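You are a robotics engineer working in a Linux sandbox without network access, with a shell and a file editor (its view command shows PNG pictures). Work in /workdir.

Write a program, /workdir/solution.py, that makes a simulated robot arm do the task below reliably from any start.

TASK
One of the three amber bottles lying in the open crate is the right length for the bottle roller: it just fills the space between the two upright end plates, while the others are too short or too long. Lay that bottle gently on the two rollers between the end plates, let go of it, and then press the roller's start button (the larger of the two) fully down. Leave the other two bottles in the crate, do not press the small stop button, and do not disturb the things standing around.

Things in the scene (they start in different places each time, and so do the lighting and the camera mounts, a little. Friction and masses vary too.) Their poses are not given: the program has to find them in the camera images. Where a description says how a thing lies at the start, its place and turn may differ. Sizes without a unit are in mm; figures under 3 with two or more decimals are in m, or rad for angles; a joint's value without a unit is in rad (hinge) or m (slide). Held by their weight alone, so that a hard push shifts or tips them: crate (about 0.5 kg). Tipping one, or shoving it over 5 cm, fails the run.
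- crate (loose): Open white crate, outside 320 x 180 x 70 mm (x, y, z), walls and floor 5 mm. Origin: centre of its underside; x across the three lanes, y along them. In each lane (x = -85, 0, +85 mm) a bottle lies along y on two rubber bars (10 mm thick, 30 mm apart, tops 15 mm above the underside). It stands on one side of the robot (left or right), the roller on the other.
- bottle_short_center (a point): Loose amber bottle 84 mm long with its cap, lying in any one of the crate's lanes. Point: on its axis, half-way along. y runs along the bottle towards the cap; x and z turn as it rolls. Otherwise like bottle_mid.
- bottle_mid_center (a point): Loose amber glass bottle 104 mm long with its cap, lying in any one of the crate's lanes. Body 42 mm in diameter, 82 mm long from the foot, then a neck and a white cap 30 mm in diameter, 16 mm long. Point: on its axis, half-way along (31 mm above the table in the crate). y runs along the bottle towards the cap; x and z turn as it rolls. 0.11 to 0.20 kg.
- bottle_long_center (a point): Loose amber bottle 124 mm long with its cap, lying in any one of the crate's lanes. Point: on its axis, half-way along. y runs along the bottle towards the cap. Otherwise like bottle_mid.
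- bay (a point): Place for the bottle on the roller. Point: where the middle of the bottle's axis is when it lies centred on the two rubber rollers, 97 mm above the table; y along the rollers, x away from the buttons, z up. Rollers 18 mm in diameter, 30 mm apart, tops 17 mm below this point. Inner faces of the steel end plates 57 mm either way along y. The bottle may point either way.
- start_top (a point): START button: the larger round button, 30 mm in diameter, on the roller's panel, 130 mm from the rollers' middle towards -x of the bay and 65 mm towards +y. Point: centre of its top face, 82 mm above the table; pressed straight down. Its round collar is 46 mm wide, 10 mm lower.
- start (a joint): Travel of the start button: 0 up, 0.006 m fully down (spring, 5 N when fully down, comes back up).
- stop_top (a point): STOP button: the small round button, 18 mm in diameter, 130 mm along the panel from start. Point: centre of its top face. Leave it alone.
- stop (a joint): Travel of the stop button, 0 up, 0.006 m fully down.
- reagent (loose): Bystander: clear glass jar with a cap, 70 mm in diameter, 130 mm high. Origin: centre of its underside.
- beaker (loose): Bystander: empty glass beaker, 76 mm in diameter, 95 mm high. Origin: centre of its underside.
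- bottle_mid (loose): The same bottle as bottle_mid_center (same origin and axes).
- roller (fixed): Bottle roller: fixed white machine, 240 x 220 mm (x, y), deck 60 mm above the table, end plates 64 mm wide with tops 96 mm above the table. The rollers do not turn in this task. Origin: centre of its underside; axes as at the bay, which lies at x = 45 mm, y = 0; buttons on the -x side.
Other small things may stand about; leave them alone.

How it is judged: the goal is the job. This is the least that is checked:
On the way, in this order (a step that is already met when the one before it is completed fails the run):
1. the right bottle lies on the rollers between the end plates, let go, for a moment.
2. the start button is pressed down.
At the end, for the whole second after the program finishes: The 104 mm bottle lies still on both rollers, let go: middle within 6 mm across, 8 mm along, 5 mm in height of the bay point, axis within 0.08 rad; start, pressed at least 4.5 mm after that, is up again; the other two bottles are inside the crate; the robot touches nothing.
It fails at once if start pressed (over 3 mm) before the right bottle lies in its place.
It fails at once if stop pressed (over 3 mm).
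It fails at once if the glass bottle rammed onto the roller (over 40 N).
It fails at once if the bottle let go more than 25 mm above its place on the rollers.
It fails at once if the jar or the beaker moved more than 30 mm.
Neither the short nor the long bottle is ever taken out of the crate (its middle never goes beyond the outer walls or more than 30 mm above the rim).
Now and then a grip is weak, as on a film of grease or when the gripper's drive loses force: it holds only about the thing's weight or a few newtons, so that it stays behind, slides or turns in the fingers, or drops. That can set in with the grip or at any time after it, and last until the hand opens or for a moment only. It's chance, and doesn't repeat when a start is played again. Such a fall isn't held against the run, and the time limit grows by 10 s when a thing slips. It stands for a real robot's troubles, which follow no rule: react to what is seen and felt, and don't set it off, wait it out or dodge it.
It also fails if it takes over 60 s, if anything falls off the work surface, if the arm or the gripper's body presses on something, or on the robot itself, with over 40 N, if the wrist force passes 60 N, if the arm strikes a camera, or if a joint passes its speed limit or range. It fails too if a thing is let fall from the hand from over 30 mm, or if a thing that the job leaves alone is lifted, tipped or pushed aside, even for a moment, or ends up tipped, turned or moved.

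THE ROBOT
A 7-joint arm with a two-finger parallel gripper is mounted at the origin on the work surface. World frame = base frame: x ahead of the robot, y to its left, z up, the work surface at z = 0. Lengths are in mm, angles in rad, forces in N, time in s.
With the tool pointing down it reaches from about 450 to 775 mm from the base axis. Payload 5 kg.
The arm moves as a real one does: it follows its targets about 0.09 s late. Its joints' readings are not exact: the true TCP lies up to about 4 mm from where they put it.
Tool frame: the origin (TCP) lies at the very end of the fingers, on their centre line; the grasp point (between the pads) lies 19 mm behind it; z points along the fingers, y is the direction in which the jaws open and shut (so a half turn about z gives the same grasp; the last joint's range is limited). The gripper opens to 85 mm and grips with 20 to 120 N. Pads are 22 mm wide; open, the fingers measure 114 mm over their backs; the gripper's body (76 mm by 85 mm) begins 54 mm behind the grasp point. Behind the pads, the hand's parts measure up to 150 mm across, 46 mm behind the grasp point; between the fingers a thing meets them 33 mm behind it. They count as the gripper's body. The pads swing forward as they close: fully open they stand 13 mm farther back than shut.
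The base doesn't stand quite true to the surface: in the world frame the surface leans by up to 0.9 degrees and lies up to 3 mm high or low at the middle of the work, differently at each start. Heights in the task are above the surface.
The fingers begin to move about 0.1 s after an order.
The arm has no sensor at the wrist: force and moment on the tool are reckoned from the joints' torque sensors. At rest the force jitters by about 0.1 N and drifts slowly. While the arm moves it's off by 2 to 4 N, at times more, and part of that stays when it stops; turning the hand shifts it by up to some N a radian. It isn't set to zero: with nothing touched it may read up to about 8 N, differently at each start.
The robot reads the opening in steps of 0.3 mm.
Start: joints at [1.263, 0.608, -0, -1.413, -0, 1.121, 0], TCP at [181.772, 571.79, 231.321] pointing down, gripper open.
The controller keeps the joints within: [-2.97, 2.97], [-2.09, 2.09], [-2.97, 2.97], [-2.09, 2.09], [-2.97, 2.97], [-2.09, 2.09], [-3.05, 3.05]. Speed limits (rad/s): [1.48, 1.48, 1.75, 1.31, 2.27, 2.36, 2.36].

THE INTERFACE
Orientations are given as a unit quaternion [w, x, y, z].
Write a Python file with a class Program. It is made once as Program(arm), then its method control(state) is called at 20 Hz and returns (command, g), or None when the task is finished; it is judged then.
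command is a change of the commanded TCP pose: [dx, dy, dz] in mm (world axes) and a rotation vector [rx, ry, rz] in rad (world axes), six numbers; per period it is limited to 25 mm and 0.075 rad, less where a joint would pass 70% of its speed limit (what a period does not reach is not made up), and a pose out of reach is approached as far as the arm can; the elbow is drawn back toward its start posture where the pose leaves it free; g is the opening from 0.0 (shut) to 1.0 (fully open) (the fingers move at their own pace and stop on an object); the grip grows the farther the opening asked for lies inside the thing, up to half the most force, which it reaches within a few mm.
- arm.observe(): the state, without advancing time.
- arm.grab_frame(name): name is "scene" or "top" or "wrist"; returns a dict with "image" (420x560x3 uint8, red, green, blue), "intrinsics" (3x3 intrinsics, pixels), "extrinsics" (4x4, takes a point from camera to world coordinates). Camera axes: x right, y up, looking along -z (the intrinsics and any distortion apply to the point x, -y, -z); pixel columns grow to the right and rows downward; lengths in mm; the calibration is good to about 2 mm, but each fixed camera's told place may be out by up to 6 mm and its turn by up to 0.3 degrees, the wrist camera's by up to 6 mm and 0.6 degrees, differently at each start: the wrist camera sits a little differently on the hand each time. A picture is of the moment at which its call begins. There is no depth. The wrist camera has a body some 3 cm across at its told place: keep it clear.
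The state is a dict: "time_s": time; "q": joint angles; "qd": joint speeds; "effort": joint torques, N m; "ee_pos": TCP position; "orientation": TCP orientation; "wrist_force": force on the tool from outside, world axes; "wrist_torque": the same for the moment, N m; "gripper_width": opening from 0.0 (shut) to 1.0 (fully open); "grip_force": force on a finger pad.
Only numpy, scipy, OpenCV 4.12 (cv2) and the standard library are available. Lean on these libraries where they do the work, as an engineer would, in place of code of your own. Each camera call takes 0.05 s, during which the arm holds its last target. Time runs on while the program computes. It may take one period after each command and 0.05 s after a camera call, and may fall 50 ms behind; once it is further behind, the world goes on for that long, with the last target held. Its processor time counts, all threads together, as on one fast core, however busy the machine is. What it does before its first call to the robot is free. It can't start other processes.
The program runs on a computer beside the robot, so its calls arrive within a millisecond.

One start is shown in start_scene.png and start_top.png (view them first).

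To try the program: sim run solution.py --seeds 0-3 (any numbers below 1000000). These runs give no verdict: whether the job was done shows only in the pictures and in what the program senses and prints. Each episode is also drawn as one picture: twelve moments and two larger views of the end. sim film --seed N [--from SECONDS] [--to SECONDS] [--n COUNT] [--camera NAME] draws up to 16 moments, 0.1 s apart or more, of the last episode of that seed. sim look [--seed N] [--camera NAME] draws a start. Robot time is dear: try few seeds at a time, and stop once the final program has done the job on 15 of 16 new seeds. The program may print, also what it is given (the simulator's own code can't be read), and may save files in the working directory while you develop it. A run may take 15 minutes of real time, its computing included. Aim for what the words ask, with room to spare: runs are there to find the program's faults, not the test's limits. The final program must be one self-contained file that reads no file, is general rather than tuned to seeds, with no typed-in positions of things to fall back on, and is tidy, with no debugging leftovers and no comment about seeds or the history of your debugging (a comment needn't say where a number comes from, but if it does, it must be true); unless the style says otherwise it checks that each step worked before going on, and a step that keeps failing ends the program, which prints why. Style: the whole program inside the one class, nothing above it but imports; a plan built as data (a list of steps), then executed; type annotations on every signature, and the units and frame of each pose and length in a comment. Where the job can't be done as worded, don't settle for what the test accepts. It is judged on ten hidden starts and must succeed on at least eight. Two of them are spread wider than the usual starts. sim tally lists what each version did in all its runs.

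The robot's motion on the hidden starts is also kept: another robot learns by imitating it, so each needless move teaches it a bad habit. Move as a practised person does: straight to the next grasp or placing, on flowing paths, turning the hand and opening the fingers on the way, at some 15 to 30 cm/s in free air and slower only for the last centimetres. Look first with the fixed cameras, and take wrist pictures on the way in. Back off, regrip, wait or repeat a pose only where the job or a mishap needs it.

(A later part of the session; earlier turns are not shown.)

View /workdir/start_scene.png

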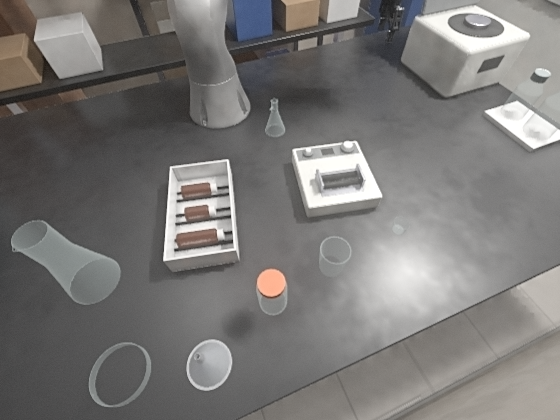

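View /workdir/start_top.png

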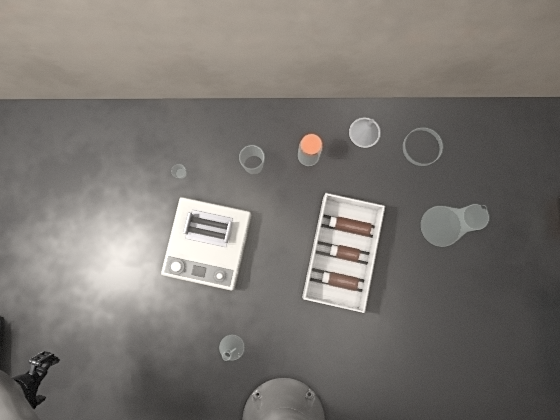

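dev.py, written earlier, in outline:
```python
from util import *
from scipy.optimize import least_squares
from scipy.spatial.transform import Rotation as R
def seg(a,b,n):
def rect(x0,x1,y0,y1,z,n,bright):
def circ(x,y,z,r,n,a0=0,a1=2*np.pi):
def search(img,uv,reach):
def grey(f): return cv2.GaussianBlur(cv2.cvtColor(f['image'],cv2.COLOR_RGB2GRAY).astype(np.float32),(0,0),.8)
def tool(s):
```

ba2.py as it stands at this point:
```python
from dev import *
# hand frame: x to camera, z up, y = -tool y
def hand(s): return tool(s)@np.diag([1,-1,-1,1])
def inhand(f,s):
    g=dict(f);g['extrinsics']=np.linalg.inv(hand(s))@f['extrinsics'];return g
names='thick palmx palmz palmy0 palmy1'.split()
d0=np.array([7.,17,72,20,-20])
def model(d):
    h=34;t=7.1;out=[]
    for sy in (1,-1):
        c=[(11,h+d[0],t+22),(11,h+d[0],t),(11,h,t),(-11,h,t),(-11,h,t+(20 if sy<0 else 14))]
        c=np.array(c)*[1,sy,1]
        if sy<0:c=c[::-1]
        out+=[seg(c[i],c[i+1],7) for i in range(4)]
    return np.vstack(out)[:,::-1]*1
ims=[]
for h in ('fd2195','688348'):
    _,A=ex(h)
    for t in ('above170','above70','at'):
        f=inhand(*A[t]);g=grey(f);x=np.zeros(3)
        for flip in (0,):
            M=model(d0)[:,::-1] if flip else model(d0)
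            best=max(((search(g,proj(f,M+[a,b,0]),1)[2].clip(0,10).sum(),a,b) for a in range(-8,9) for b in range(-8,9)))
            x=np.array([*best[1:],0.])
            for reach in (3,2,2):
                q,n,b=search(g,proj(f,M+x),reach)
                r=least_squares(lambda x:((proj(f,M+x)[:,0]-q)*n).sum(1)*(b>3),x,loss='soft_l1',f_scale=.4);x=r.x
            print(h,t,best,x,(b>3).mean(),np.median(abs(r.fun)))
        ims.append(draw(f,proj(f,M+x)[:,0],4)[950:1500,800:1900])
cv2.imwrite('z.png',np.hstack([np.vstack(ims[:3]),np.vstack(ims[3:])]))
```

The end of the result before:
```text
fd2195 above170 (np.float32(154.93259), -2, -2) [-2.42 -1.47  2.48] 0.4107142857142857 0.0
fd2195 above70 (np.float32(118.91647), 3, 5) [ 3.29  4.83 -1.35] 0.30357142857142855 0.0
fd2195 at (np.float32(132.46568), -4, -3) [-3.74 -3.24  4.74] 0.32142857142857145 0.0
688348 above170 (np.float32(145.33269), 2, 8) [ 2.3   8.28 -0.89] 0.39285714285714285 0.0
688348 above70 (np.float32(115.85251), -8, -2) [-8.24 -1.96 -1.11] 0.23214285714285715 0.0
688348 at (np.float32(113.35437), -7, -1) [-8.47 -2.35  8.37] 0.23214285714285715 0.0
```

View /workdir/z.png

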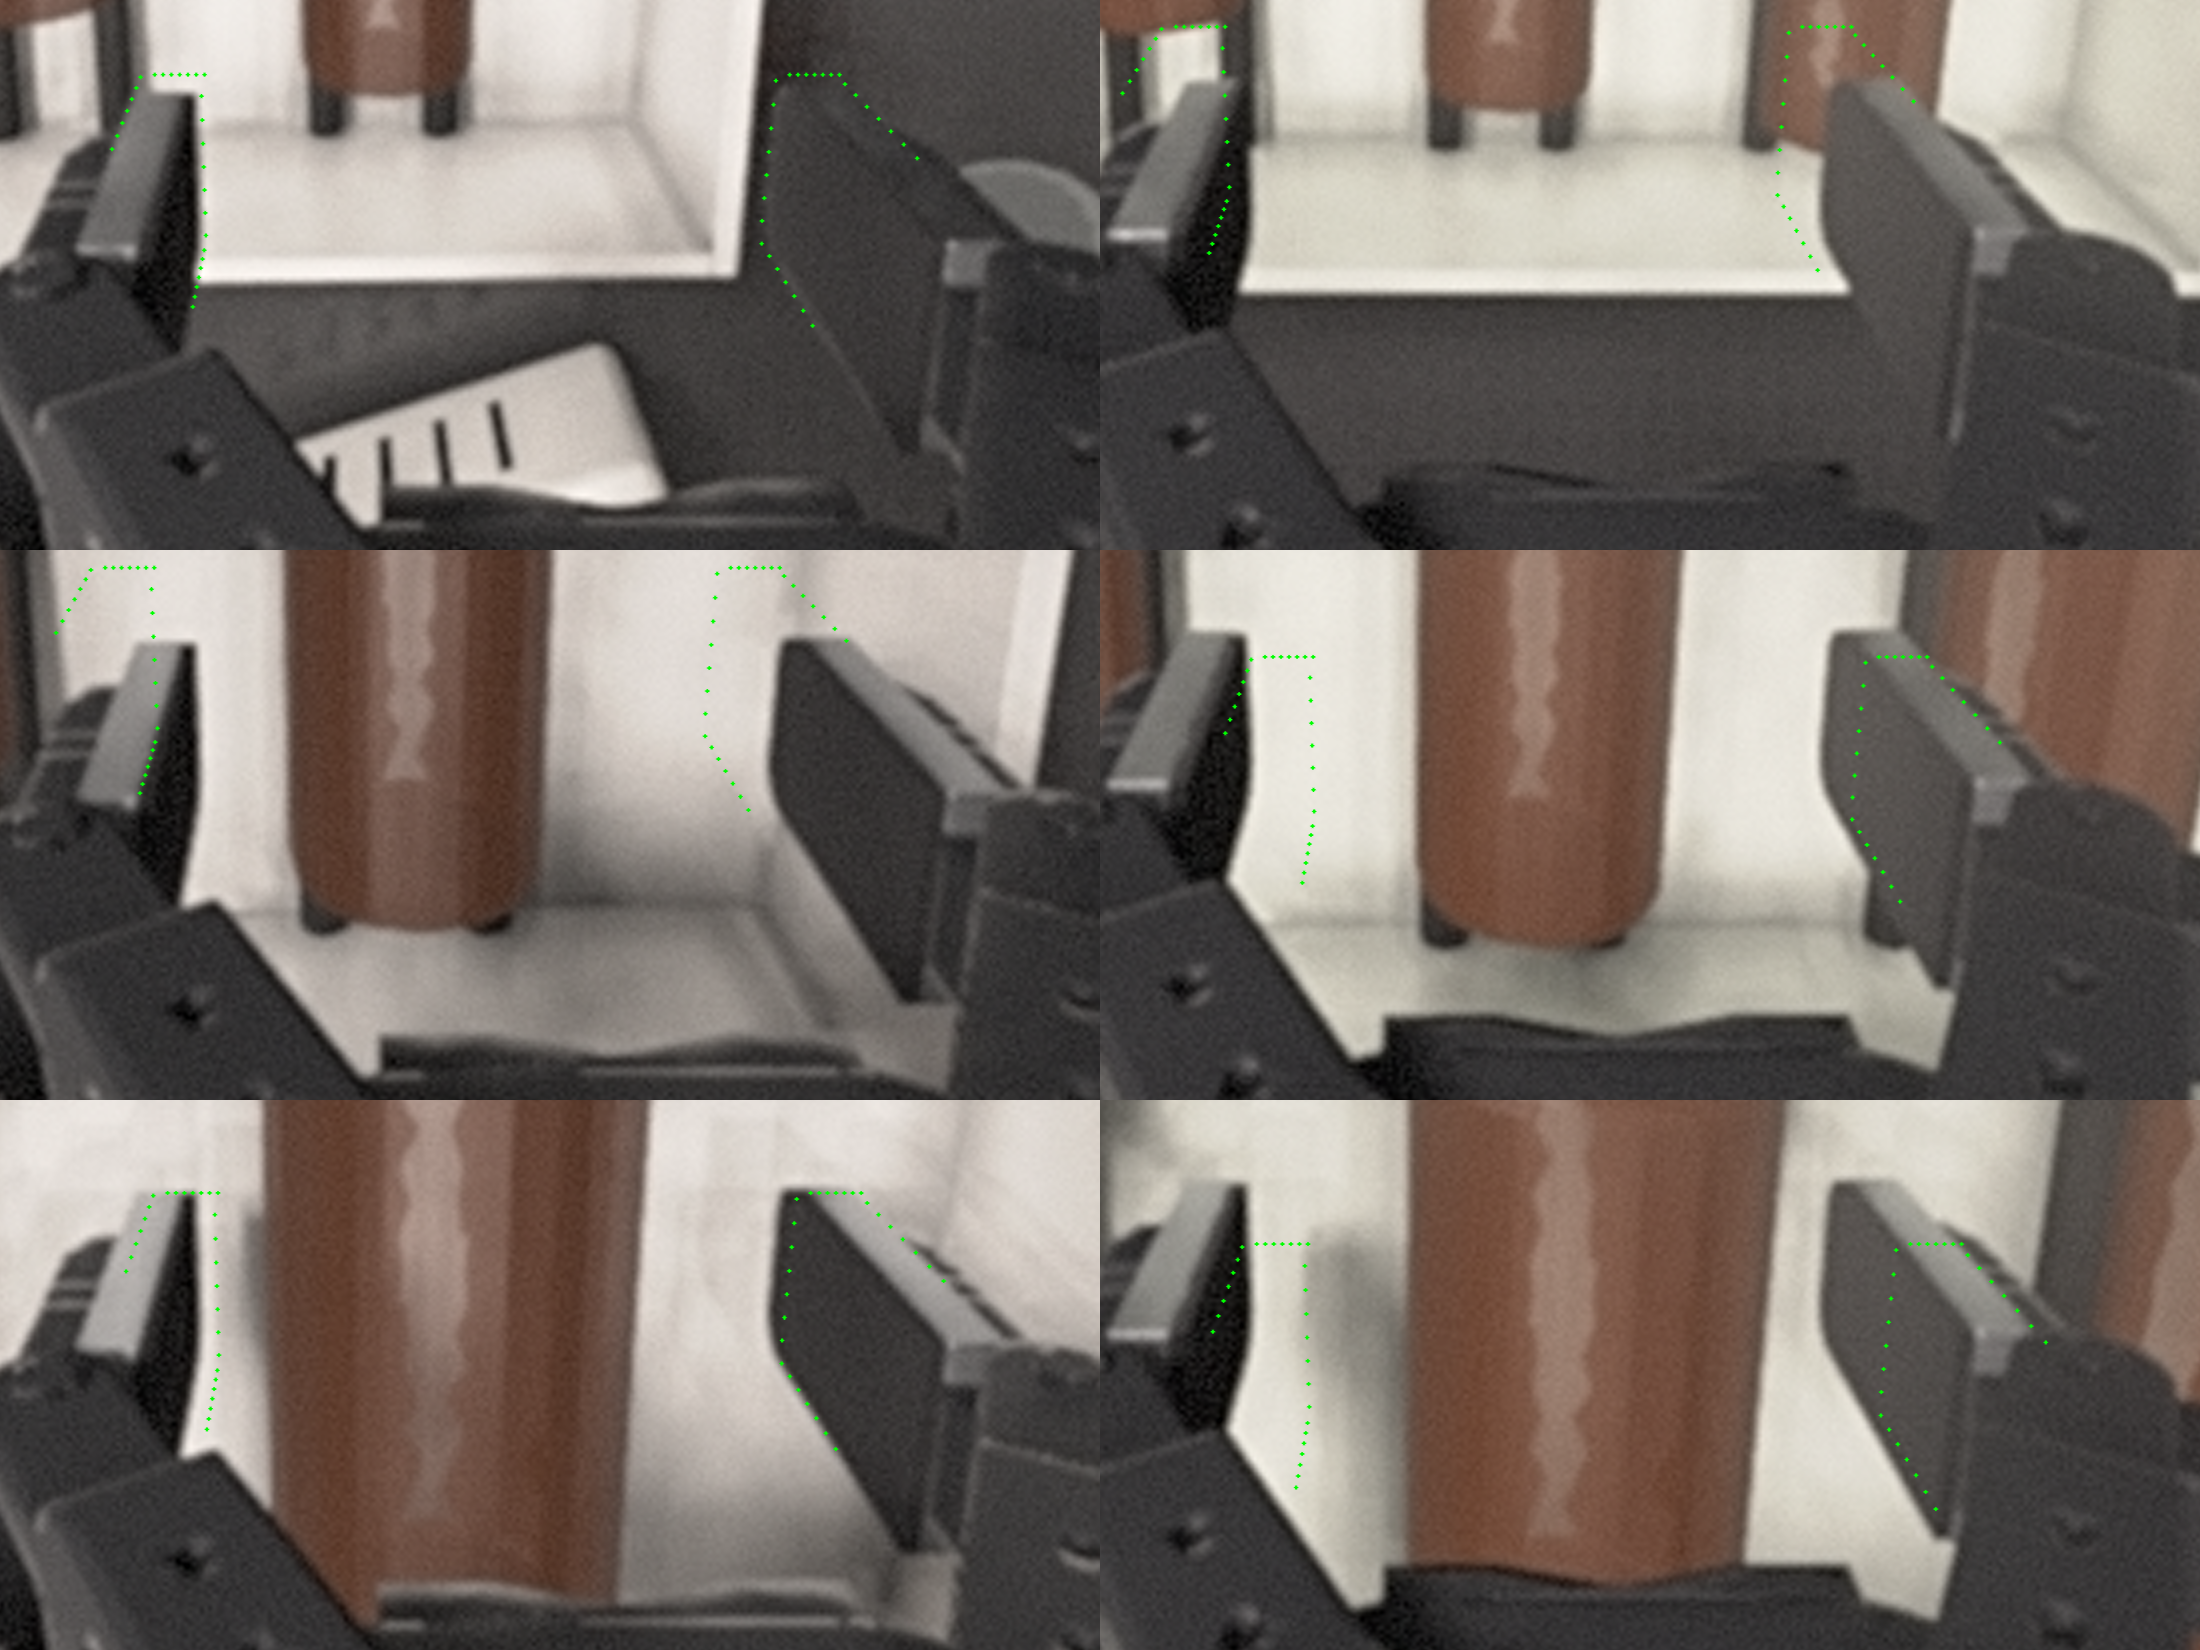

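```bash
cd /workdir; sed -i 's/for flip in (0,)/for flip in (1,)/' ba2.py; python3 ba2.py; cp z.png o.png
cat > ba3.py <<'E'
from dev import *
def amb(f):
    x=f['image'].astype(np.float32);return x[...,0]-.5*(x[...,1]+x[...,2])
def T(p): return R.from_euler('ZY',[p[3],-p[4]]).as_matrix()
ang=np.linspace(0,2*np.pi,48,endpoint=False)
def rings(d): return [(-52,d[1]),(-50,d[0]),(d[2],d[0]),(d[3],d[4])]
def pts(d): return np.vstack([np.c_[0*ang+x,r*np.cos(ang),r*np.sin(ang)] for x,r in rings(d)])
def outline(f,p,d):
    P=pts(d);uv=proj(f,P@T(p).T+p[:3]);h=cv2.convexHull(uv.astype(np.float32),returnPoints=False,clockwise=True)[:,0]
    h=np.r_[h,h[0]];L=np.r_[0,np.cumsum(np.linalg.norm(np.diff(uv[h],axis=0),axis=1))];s=np.linspace(0,L[-1],100,endpoint=False)[:,None]+[-1,1]
    s%=L[-1];k=np.searchsorted(L,s,'right')-1;w=((s-L[k])/(L[k+1]-L[k]))[...,None]
    W=lambda P:P[h[k]]*(1-w)+P[h[k+1]]*w
    keep=W(P)[:,0,0]<d[3]-1.5
    def m(d):
        e=W(pts(d))[keep];e=np.stack([e.mean(1),e[:,1]],1)
        a=np.linspace(-.8,.8,14)[:,None]+[0,.02]
        return np.vstack([e,np.stack([0*a+d[5],15*np.sin(a),15*np.cos(a)],-1)])
    return m
d0=np.array([20.5,19,30,36,15,36]);views=[]
for k,h in enumerate(('fd2195','688348')):
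    _,A=ex(h)
    for t in ('above170','above110','above70','at'): views.append((k,A[t][0],amb(A[t][0])))
x=np.r_[d0,644,113,33,1.33,0,0,0,0,598,-179,32,1.81,0,0,0,0];x0=x.copy();sig=np.r_[[2]*4,.1,1,[10,10,10,.1,.02,.005,.005,.005]*2]
def pr(x,k,f,m):
    p=x[6+8*k:14+8*k];f=dict(f);E=f['extrinsics'].copy();E[:3,:3]=E[:3,:3]@R.from_rotvec(p[5:]).as_matrix();f['extrinsics']=E
    return proj(f,m(x[:6])@T(p).T+p[:3])
for reach in (14,10,6,3,3,3):
    M=[]
    for k,f,g in views:
        m=outline(f,x[6+8*k:],x[:6]);uv=pr(x,k,f,m);q,n,b=search(g,uv,reach);M.append((m,q,n,(b>2)*(uv[:,0,1]<345)))
    r=least_squares(lambda x:np.concatenate([w*((pr(x,k,f,m)[:,0]-q)*n).sum(1) for (k,f,g),(m,q,n,w) in zip(views,M)]+[(x-x0)/sig*.3*(10 if reach>7 else 1)]),x,loss='soft_l1',f_scale=reach/8,x_scale=sig);x=r.x
    print(np.median(abs(r.fun)),x[:6],np.mean([m[3].mean() for m in M]))
print(x[6:].reshape(2,8)*[1,1,1,57,57,57,57,57])
cv2.imwrite('z.png',np.hstack([draw(f,pr(x,k,f,m[0])[:,0],4)[480:1500,1000:1500] for (k,f,g),m in list(zip(views,M))[2:4]+list(zip(views,M))[6:]]))
E
python3 ba3.py
```

View /workdir/o.png

View /workdir/z.png

```text
fd2195 above170 (np.float32(303.5317), -6, 0) [-6.25 -0.28 -0.98] 0.5892857142857143 0.033007339095879475
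fd2195 above70 (np.float32(370.80423), -6, 0) [-6.26 -0.2  -1.2 ] 0.6428571428571429 0.04973264965282581
fd2195 at (np.float32(373.97137), -6, 0) [-6.21 -0.19 -1.24] 0.6607142857142857 0.0545802152404138
688348 above170 (np.float32(276.4055), -5, 6) [-5.62  6.13 -2.5 ] 0.625 0.09315069249216221
688348 above70 (np.float32(269.44522), -5, 6) [-5.69  6.1  -2.8 ] 0.5714285714285714 0.055654032359193265
688348 at (np.float32(304.33612), -5, 6) [-5.5   6.12 -2.59] 0.7321428571428571 0.11565157224826274
0.455160753095854 [19.4  18.34 27.36 31.45 15.   34.32] 0.9204545454545454
0.39965042403079465 [19.44 18.54 27.68 33.82 15.   34.45] 0.9111523397237683
0.3706654898827416 [19.01 18.68 26.03 30.35 14.99 32.82] 0.9116161616161615
0.353660386450344 [19.07 18.57 26.28 31.28 14.99 33.05] 0.9086142032570604
0.36208671739827814 [19.13 18.46 26.53 31.61 15.   33.38] 0.9086142032570604
0.37784078060386267 [19.06 18.63 25.94 31.58 15.   33.07] 0.909438775510204
[[ 642.67  117.98   43.88   76.09    1.3     0.42   -0.61   -0.08]
 [ 597.73 -176.27   39.68  102.38    0.86    0.51    0.29    0.06]]
```

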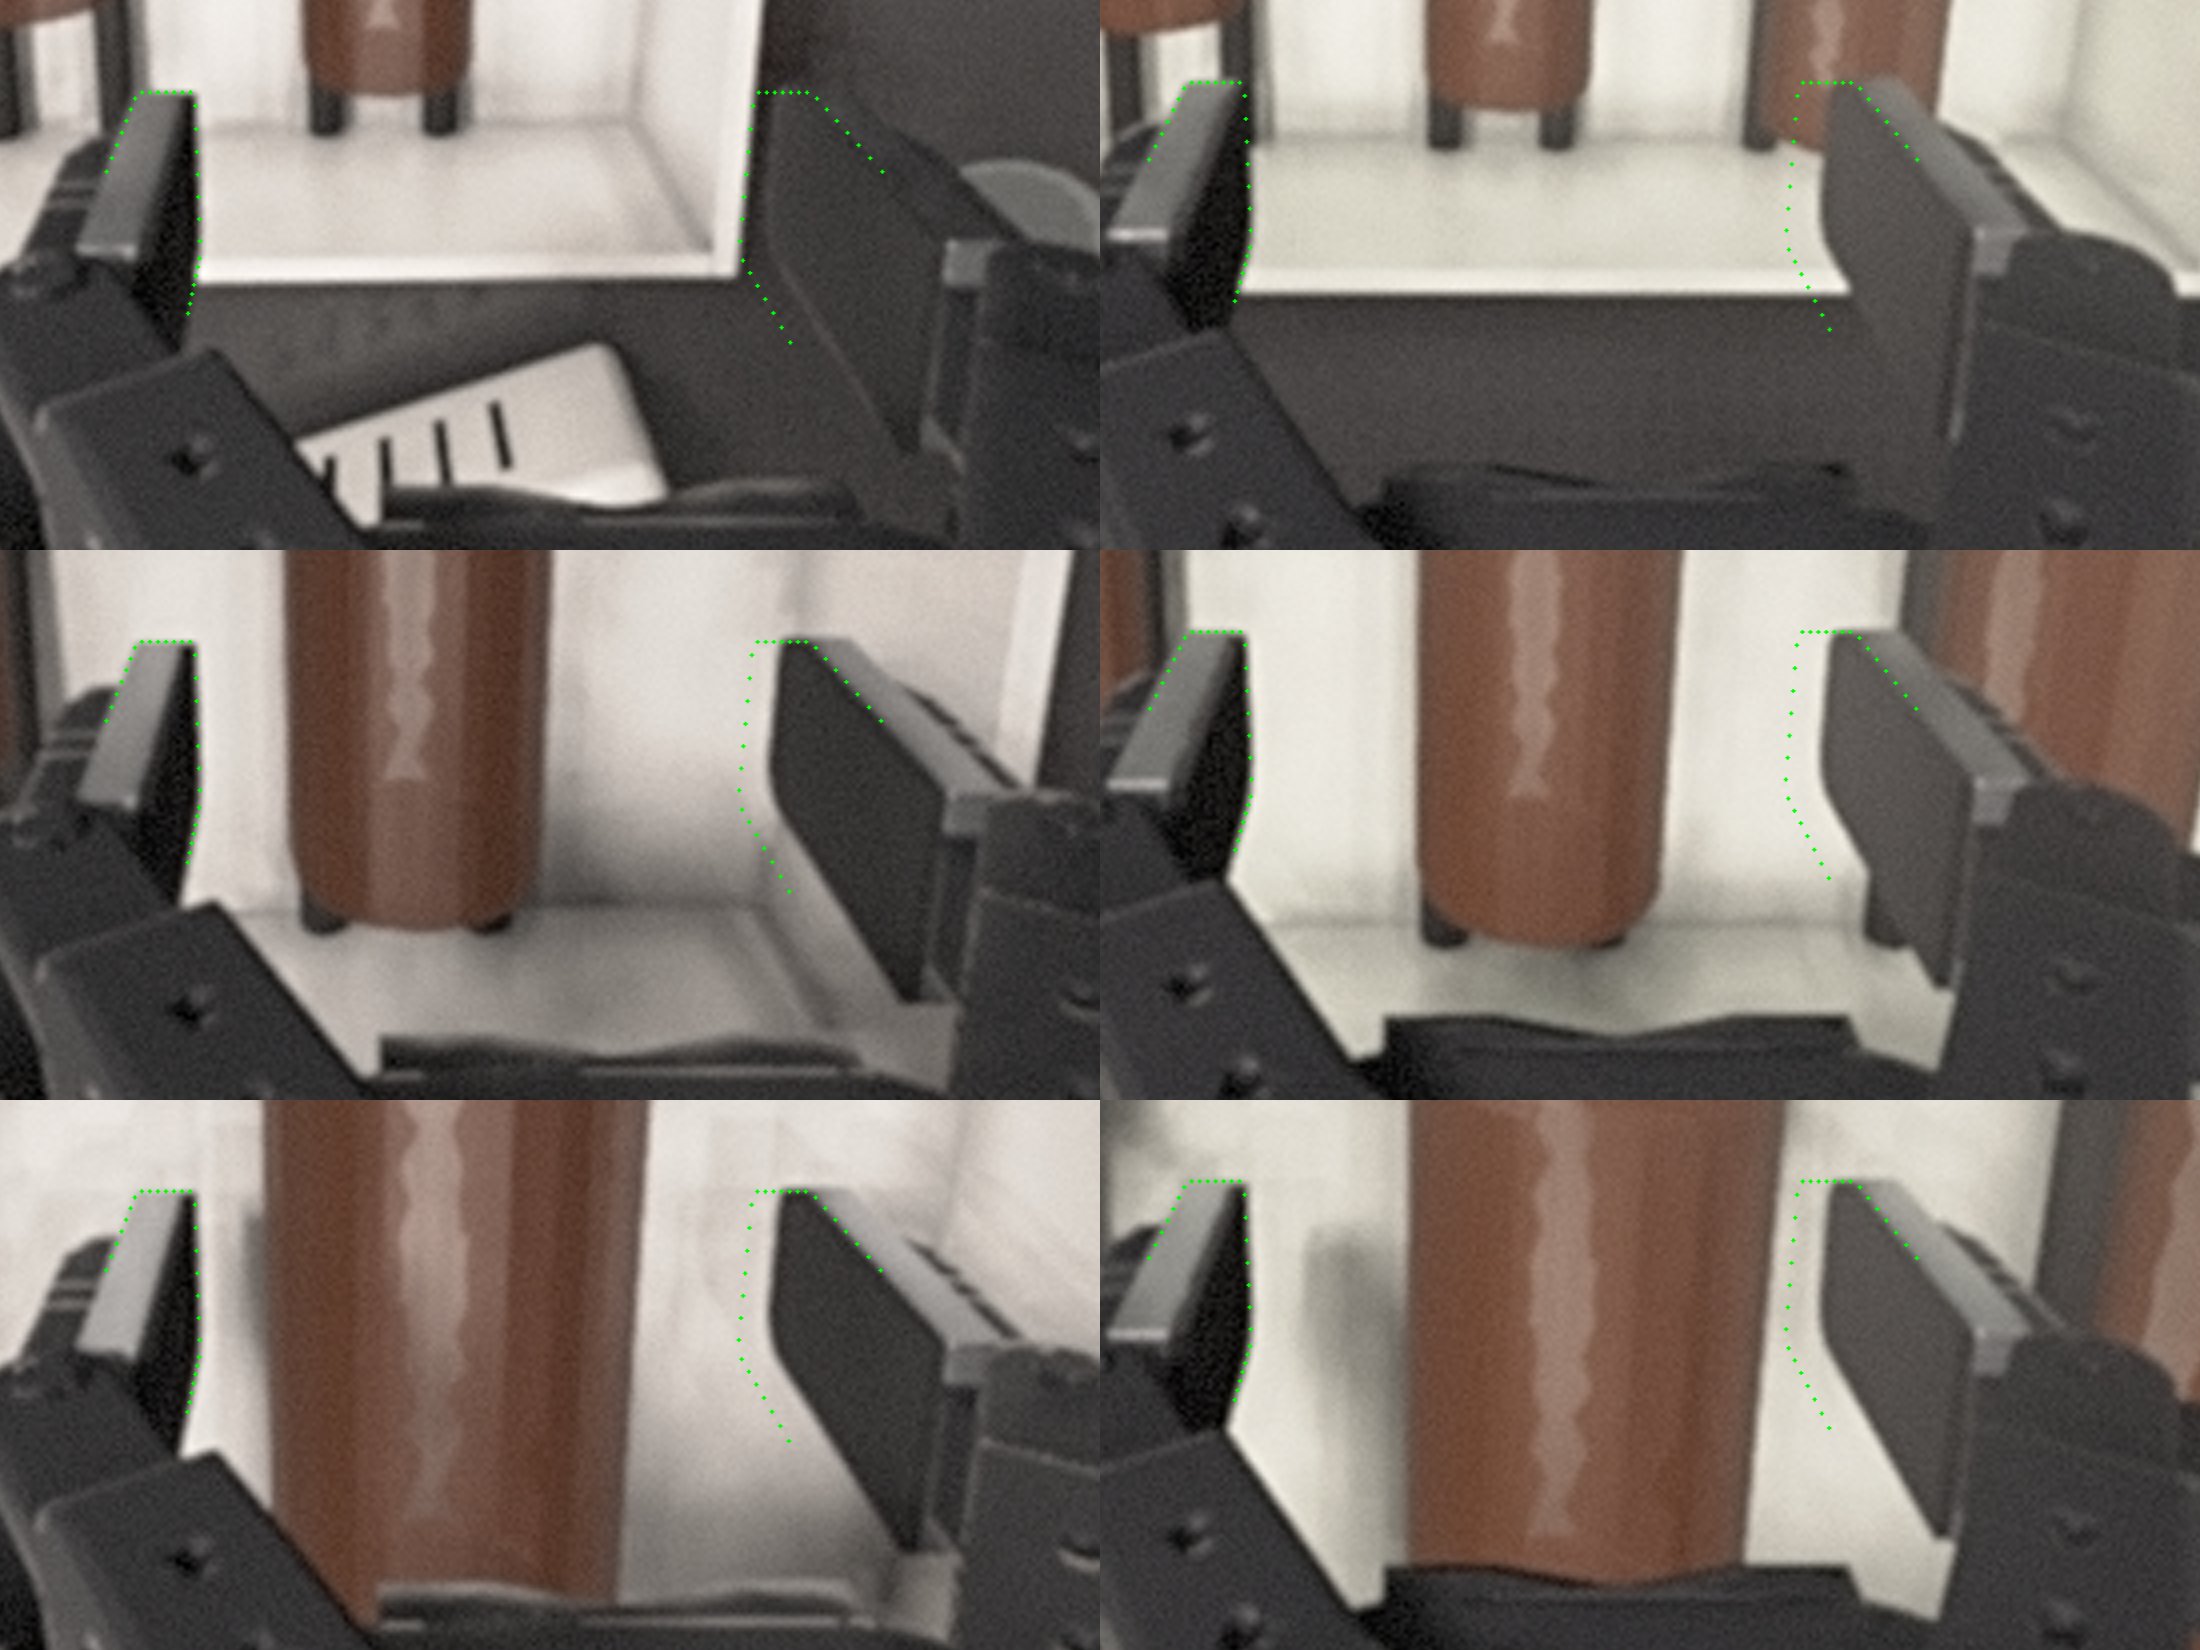

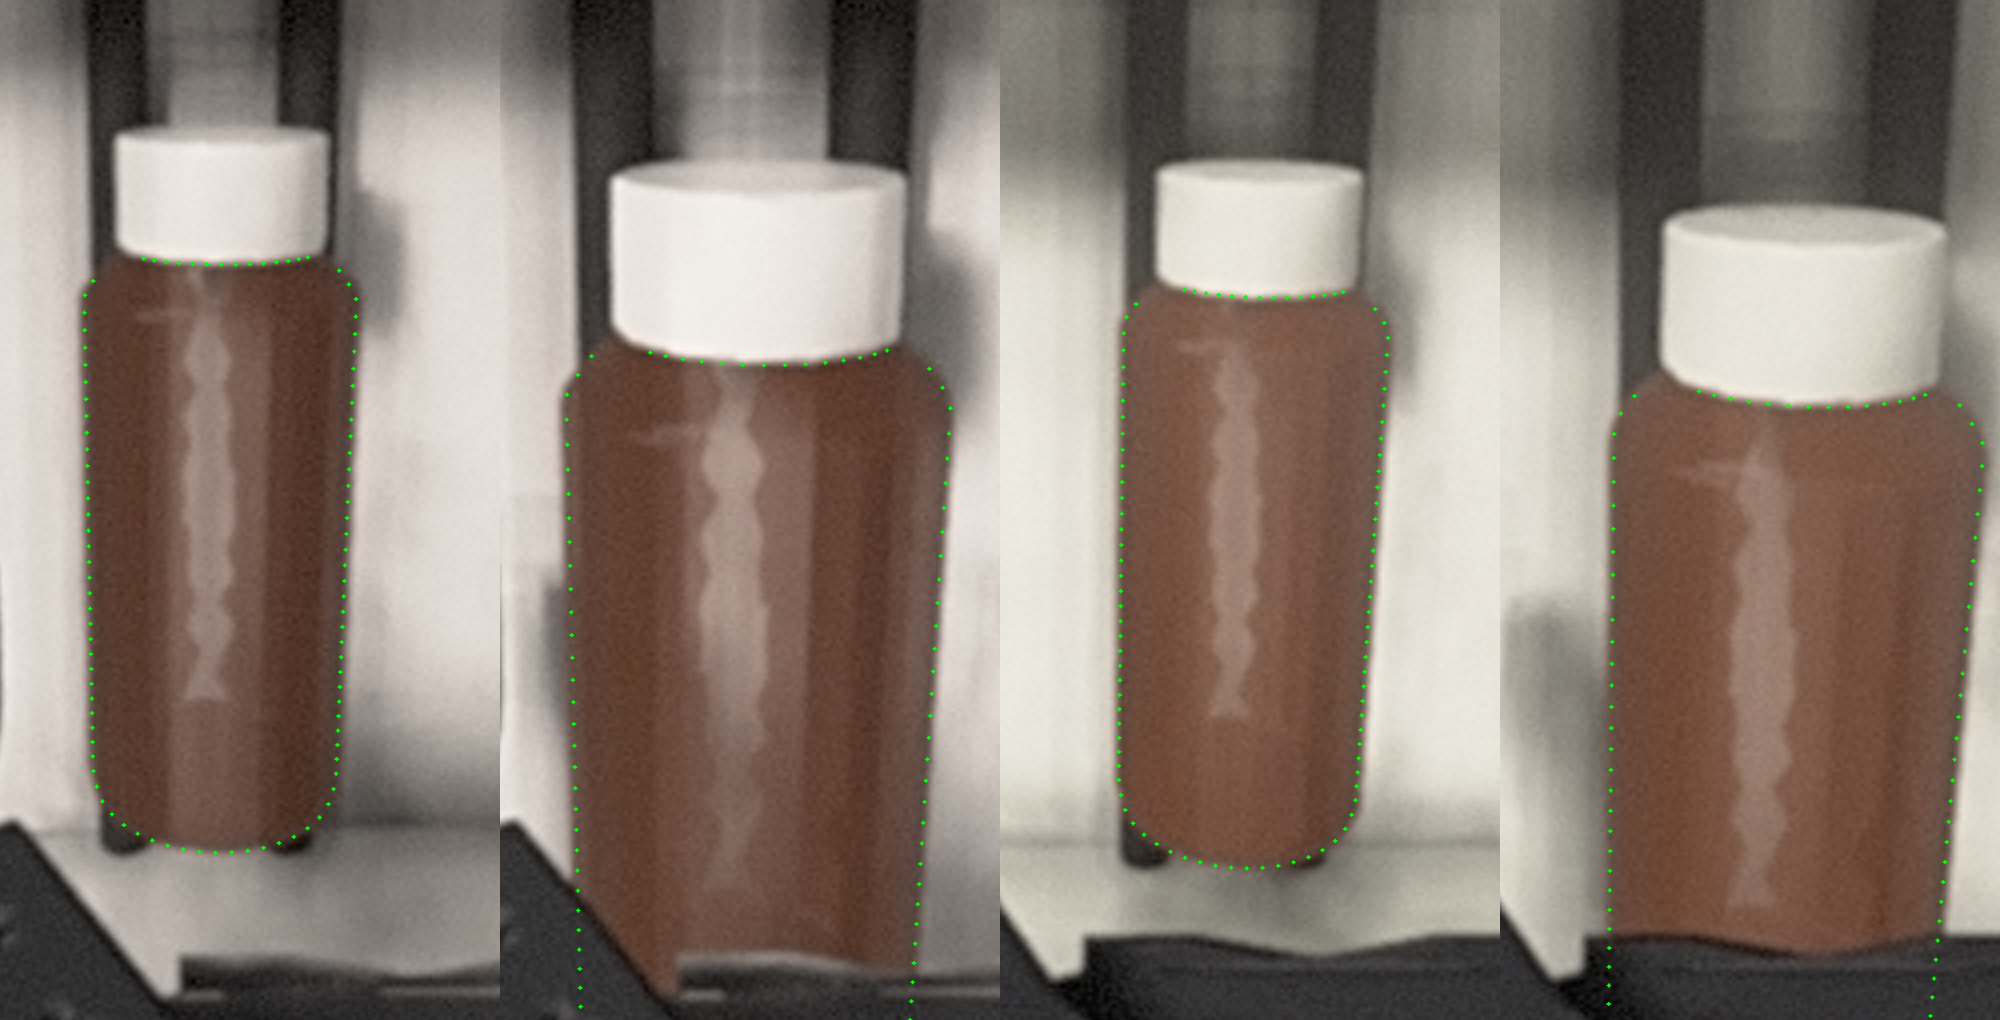

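```bash
cd /workdir; cat > ba4.py <<'E'
from dev import *
def hand(s): return tool(s)@np.diag([1,-1,-1,1])
def inhand(f,s):
    g=dict(f);g['extrinsics']=np.linalg.inv(hand(s))@f['extrinsics'];return g
def model(h,t):
    out=[]
    for sy in (1,-1):
        c=np.array([(11,h+7,t+20),(11,h+7,t),(11,h,t),(-11,h,t),(-11,h,t+(30 if sy<0 else 20))])*[1,sy,1]
        if sy<0:c=c[::-1]
        out+=[seg(c[i],c[i+1],7) for i in range(4)]
    return np.vstack(out)
def fit(f,M):
    g=grey(f)
    best=max(((search(g,proj(f,M+[a,b,c]),1)[2].clip(0,8).sum(),a,b,c) for a in range(-10,9) for b in range(-8,9) for c in range(-9,13,3)))
    x=np.array(best[1:],float)
    for reach in (2,2,2):
        q,n,b=search(g,proj(f,M+x),reach)
        r=least_squares(lambda x:((proj(f,M+x)[:,0]-q)*n).sum(1)*(b>2),x,loss='soft_l1',f_scale=.4);x=r.x
    print(x,(b>2).mean().round(2),np.mean(abs(r.fun)).round(2));return x
X=[];ims=[]
for i in range(16):
    d=load(i);f=inhand(d['wrist'],d['state']);M=model(42.5,13);X.append(fit(f,M));ims.append(draw(f,proj(f,M+X[-1])[:,0],2)[480:700,380:1000])
print(np.mean(X,0),np.median(X,0),np.std(X,0))
for h in ('fd2195','688348'):
    _,A=ex(h)
    for t in ('above170','above70','at'):
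        f=inhand(*A[t]);M=model(34,7.1);x=fit(f,M)
        if t!='above170':ims.append(draw(f,proj(f,M+x)[:,0],2)[480:700,380:1000])
cv2.imwrite('z.png',np.vstack([np.hstack(ims[i:i+4]) for i in range(0,20,4)]))
E
python3 ba4.py
python3 - <<'E'
t=open('/workdir/ba3.py').read()
t=t.replace("for reach in (14,10,6,3,3,3):","""def csearch(f,uv,reach):
    t=uv[:,1]-uv[:,0];t/=np.linalg.norm(t,axis=1)[:,None];n=np.c_[t[:,1],-t[:,0]]
    o=np.arange(-reach-1,reach+1.01,.5);g=(uv[:,:1]+o[None,:,None]*n[:,None]).astype(np.float32)
    pr=cv2.remap(cv2.GaussianBlur(f['image'].astype(np.float32),(0,0),.7),g[...,0],g[...,1],cv2.INTER_LINEAR);d=np.linalg.norm(pr[:,2:]-pr[:,:-2],axis=2)
    k=d[:,1:-1].argmax(1)+1;i=np.arange(len(k));a,b,c=d[i,k-1],d[i,k],d[i,k+1]
    off=o[k+1]+.5*np.clip(.5*(a-c)/np.minimum(a-2*b+c,-1e-6),-1,1)
    return uv[:,0]+off[:,None]*n,n,b*((b>=a)&(b>=c))/4
for reach in (14,10,6,3,2.5,2.5,2.5,2.5):""").replace("q,n,b=search(g,uv,reach)","q,n,b=search(g,uv,reach) if reach>2.6 else csearch(f,uv,reach)")
open('/workdir/ba3.py','w').write(t)
E
cp z.png o.png; python3 ba3.py
```

View /workdir/o.png

```text
[-6.24  0.02 -1.26] 0.66 0.26
[-4.85  6.09 -0.51] 0.68 0.37
[-10.32  -6.08  -9.34] 0.5 0.33
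[-2.33 -3.25 -1.71] 0.61 0.28
[ 2.88 -0.41  3.8 ] 0.73 0.51
[ 4.74 -1.27  2.4 ] 0.68 0.4
[-2.32 -0.09  3.45] 0.66 0.32
[0.63 2.34 6.06] 0.88 0.77
[-0.93  2.49  5.75] 0.89 0.85
[ 1.14 -2.23  6.74] 0.64 0.52
[-2.2   3.68  3.38] 0.82 0.59
[-4.09 -1.18  2.79] 0.82 0.66
[ 4.32  1.11 12.95] 0.68 0.33
[-3.43 -6.49 -1.42] 0.5 0.28
[-1.51  0.09  6.89] 0.68 0.4
[ 3.37  6.14 13.  ] 0.57 0.2
[-1.32  0.06  3.31] [-1.86 -0.03  3.41] [3.96 3.53 5.42]
[-6.27 -0.3  -1.05] 0.7 0.23
[-6.23 -0.24 -1.14] 0.64 0.16
[-6.26 -0.19 -1.53] 0.71 0.16
[-5.65  6.05 -2.54] 0.66 0.35
[-5.83  6.13 -3.09] 0.59 0.23
[-5.5   6.08 -2.57] 0.79 0.23
0.455160753095854 [19.4  18.34 27.36 31.45 15.   34.32] 0.9204545454545454
0.39965042403079465 [19.44 18.54 27.68 33.82 15.   34.45] 0.9111523397237683
0.3706654898827416 [19.01 18.68 26.03 30.35 14.99 32.82] 0.9116161616161615
0.353660386450344 [19.07 18.57 26.28 31.28 14.99 33.05] 0.9086142032570604
0.11528325262273244 [20.26 20.22 27.75 33.91 15.   34.58] 0.8857967429396001
0.11906198322775256 [20.26 20.02 27.75 34.73 15.   34.61] 0.8889520202020202
0.11083916677284836 [20.26 20.15 27.54 35.44 15.   34.56] 0.8822508245722531
0.10868777796505524 [20.26 20.   27.53 36.05 15.   34.64] 0.8840025252525252
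[[ 641.98  114.89   40.01   76.08    0.9     0.08   -0.52   -0.07]
 [ 599.58 -179.59   35.75  102.43    0.22    0.1     0.11    0.03]]
```

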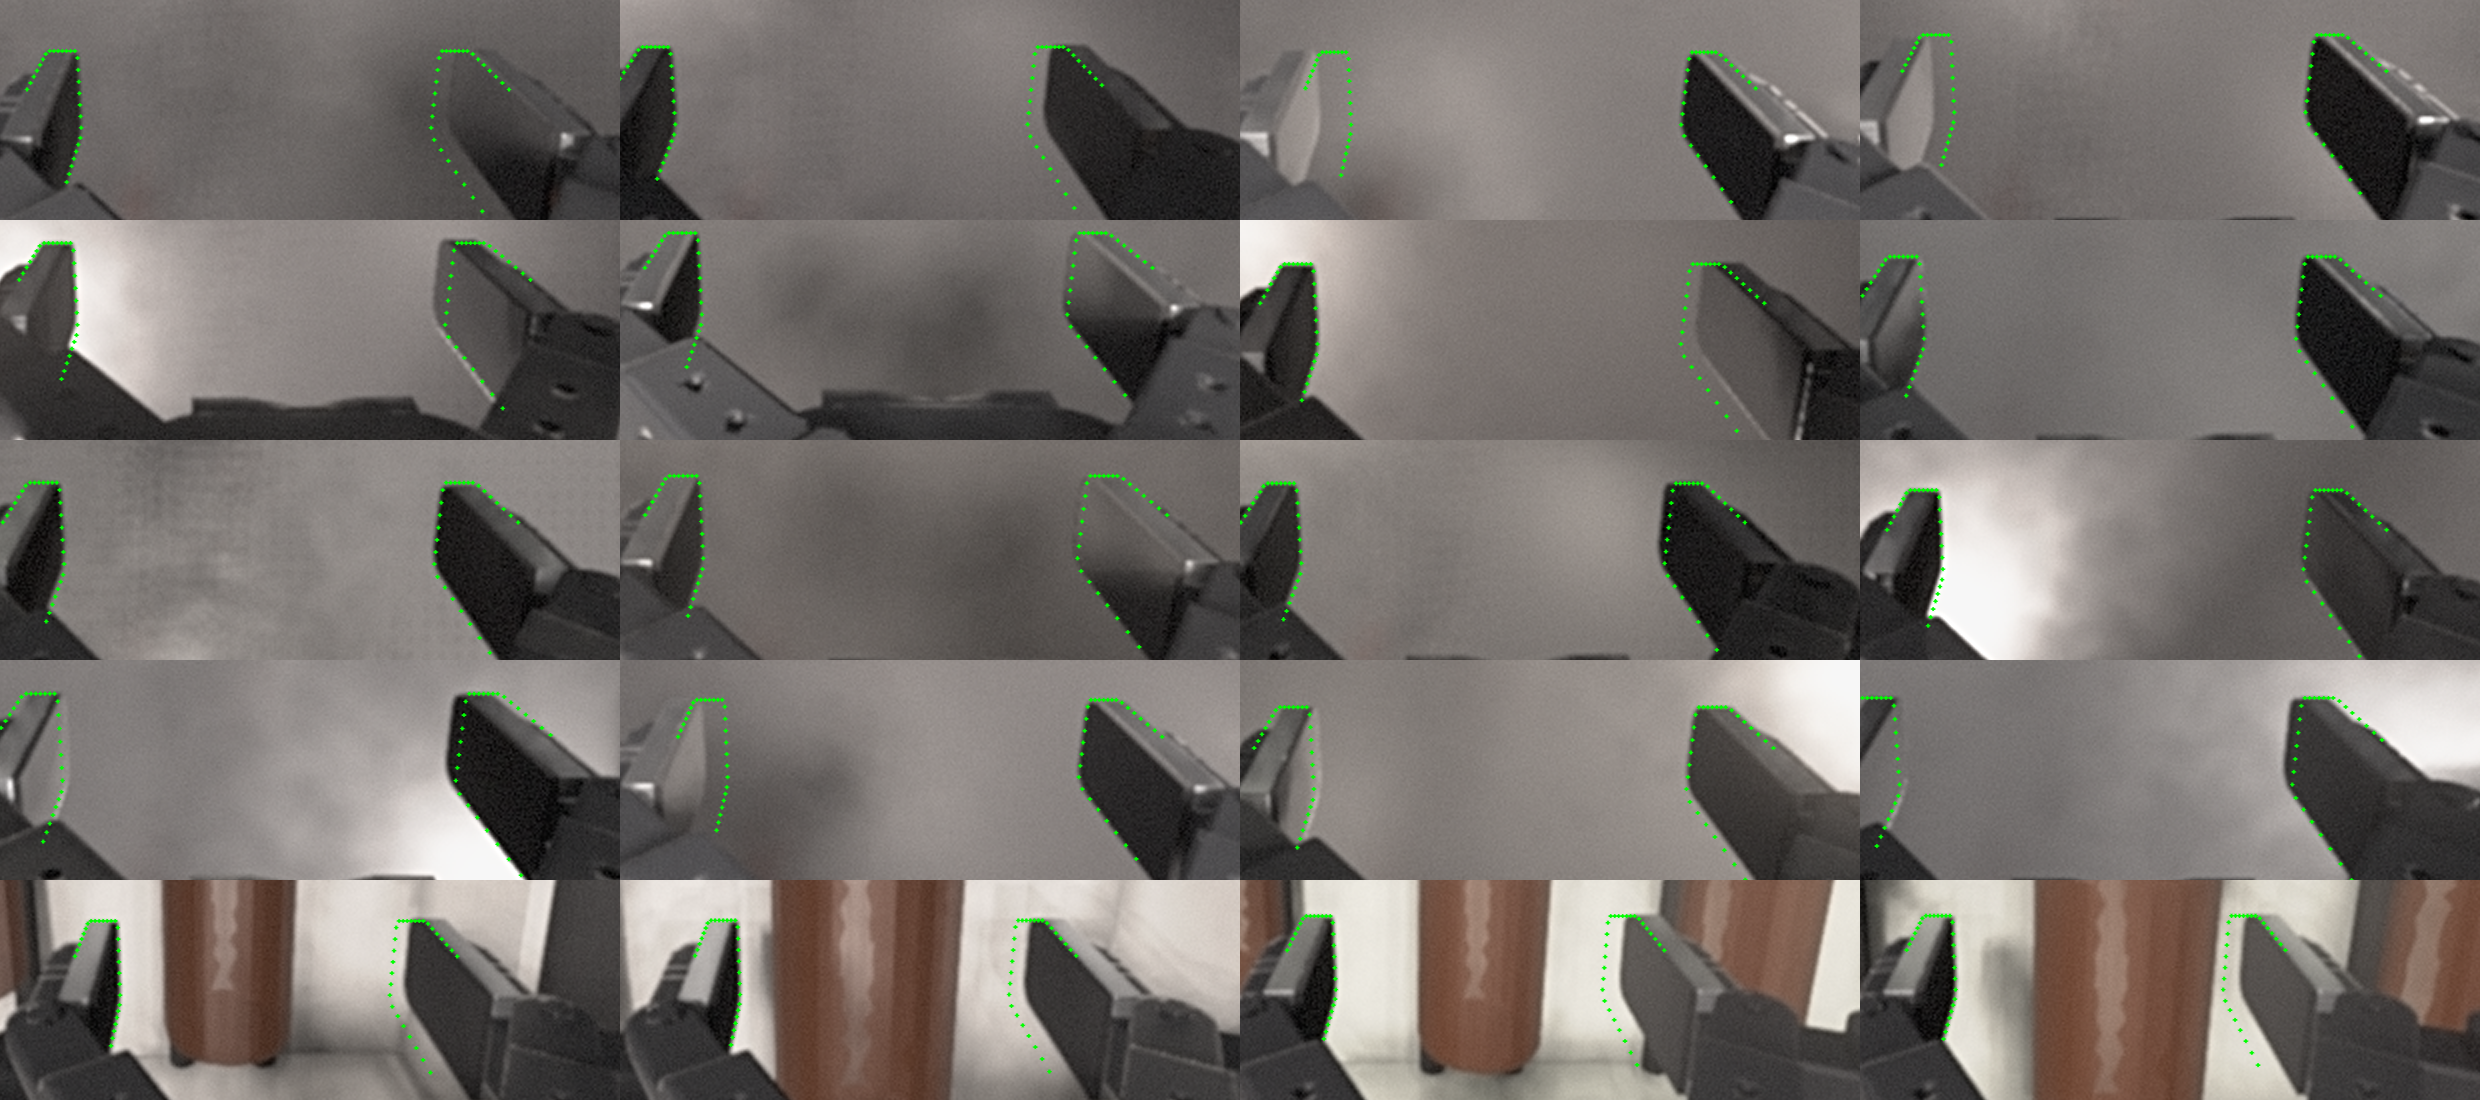

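```bash
cd /workdir; cat > ba5.py <<'E'
from dev import *
def hand(s): return tool(s)@np.diag([1,-1,-1,1])
def inhand(f,s):
    g=dict(f);g['extrinsics']=np.linalg.inv(hand(s))@f['extrinsics'];return g
def model(d):
    h,th,w,lean,t=d;out=[]
    for sy in (1,-1):
        L=30 if sy<0 else 20
        c=np.array([(w,h+th+lean*14,t+14),(w,h+th,t),(w,h,t),(-w,h,t),(-w,h+lean*L,t+L)])*[1,sy,1]
        if sy<0:c=c[::-1]
        out+=[seg(c[i],c[i+1],7) for i in range(4)]
    return np.vstack(out)
ims=[]
for h,x in (('fd2195',[-4,-1,3.8]),('688348',[-4,5,1.5])):
    _,A=ex(h);V=[inhand(*A[t]) for t in ('above110','above70','at')];z=x[2]
    x=np.r_[x[:2],0,35,7,11,0]
    def pr(x,f): return proj(f,model([*x[3:],7.1])@R.from_rotvec([0,0,x[2]]).as_matrix().T+[x[0],x[1],z])
    for reach in (6,5,3,2,2):
        M=[search(grey(f),pr(x,f),reach) for f in V]
        r=least_squares(lambda x:np.concatenate([((pr(x,f)[:,0]-q)*n).sum(1)*(b>5) for f,(q,n,b) in zip(V,M)]),x,loss='soft_l1',f_scale=.4);x=r.x
    print(x.round(3).tolist(),np.mean(abs(r.fun)),np.mean([m[2]>5 for m in M]));ims.append(draw(V[2],pr(x,V[2])[:,0],4)[950:1500,800:1900])
cv2.imwrite('z.png',np.hstack(ims))
E
python3 ba5.py
```

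View /workdir/z.png

```text
[-2.843, -1.373, 0.008, 34.39, 7.169, 10.015, -0.003] 0.355869568784398 0.9464285714285714
[-2.619, 4.442, 0.004, 34.749, 8.227, 9.897, -0.006] 0.3076541279532576 0.7559523809523809
```

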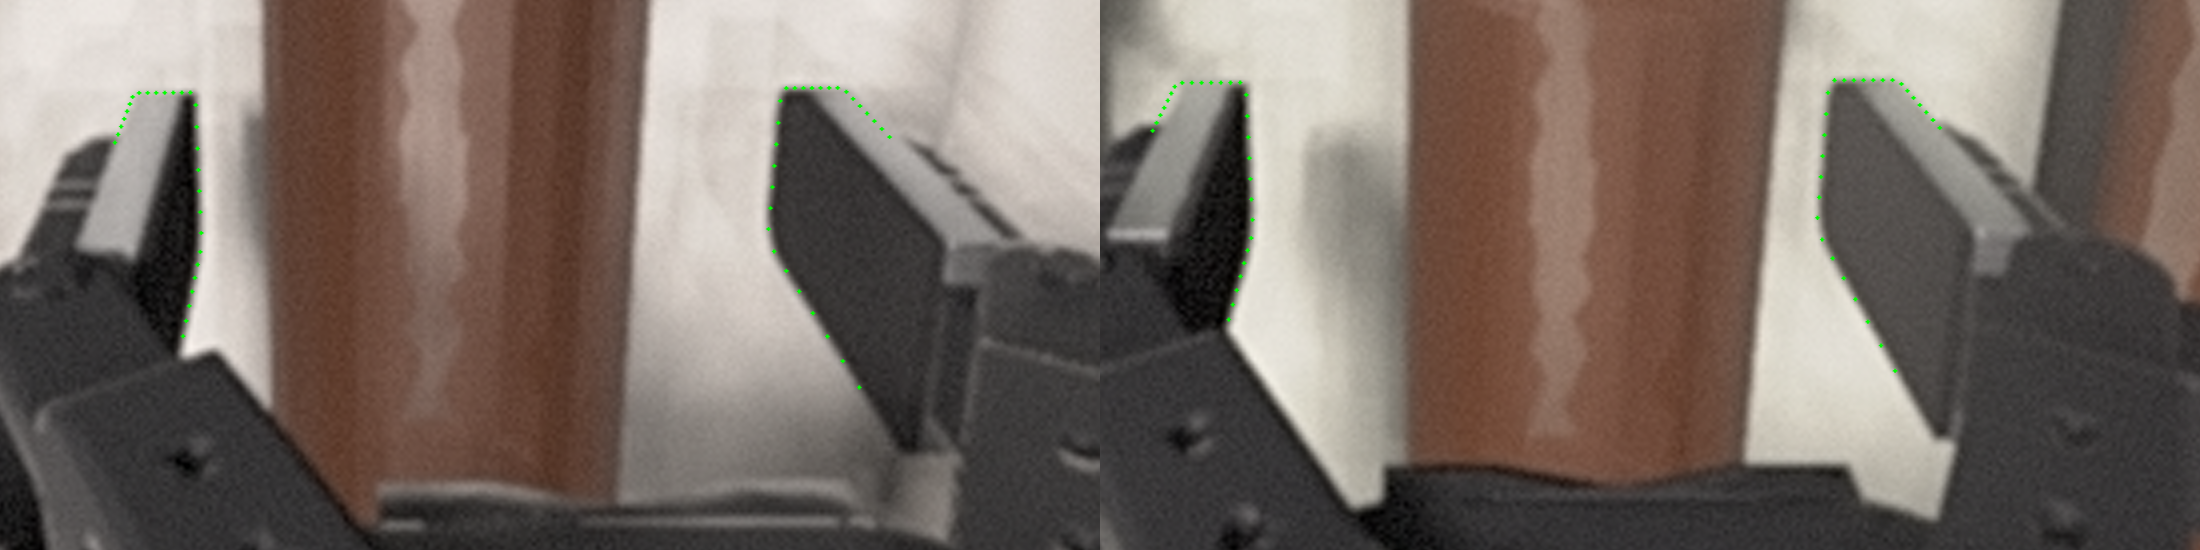

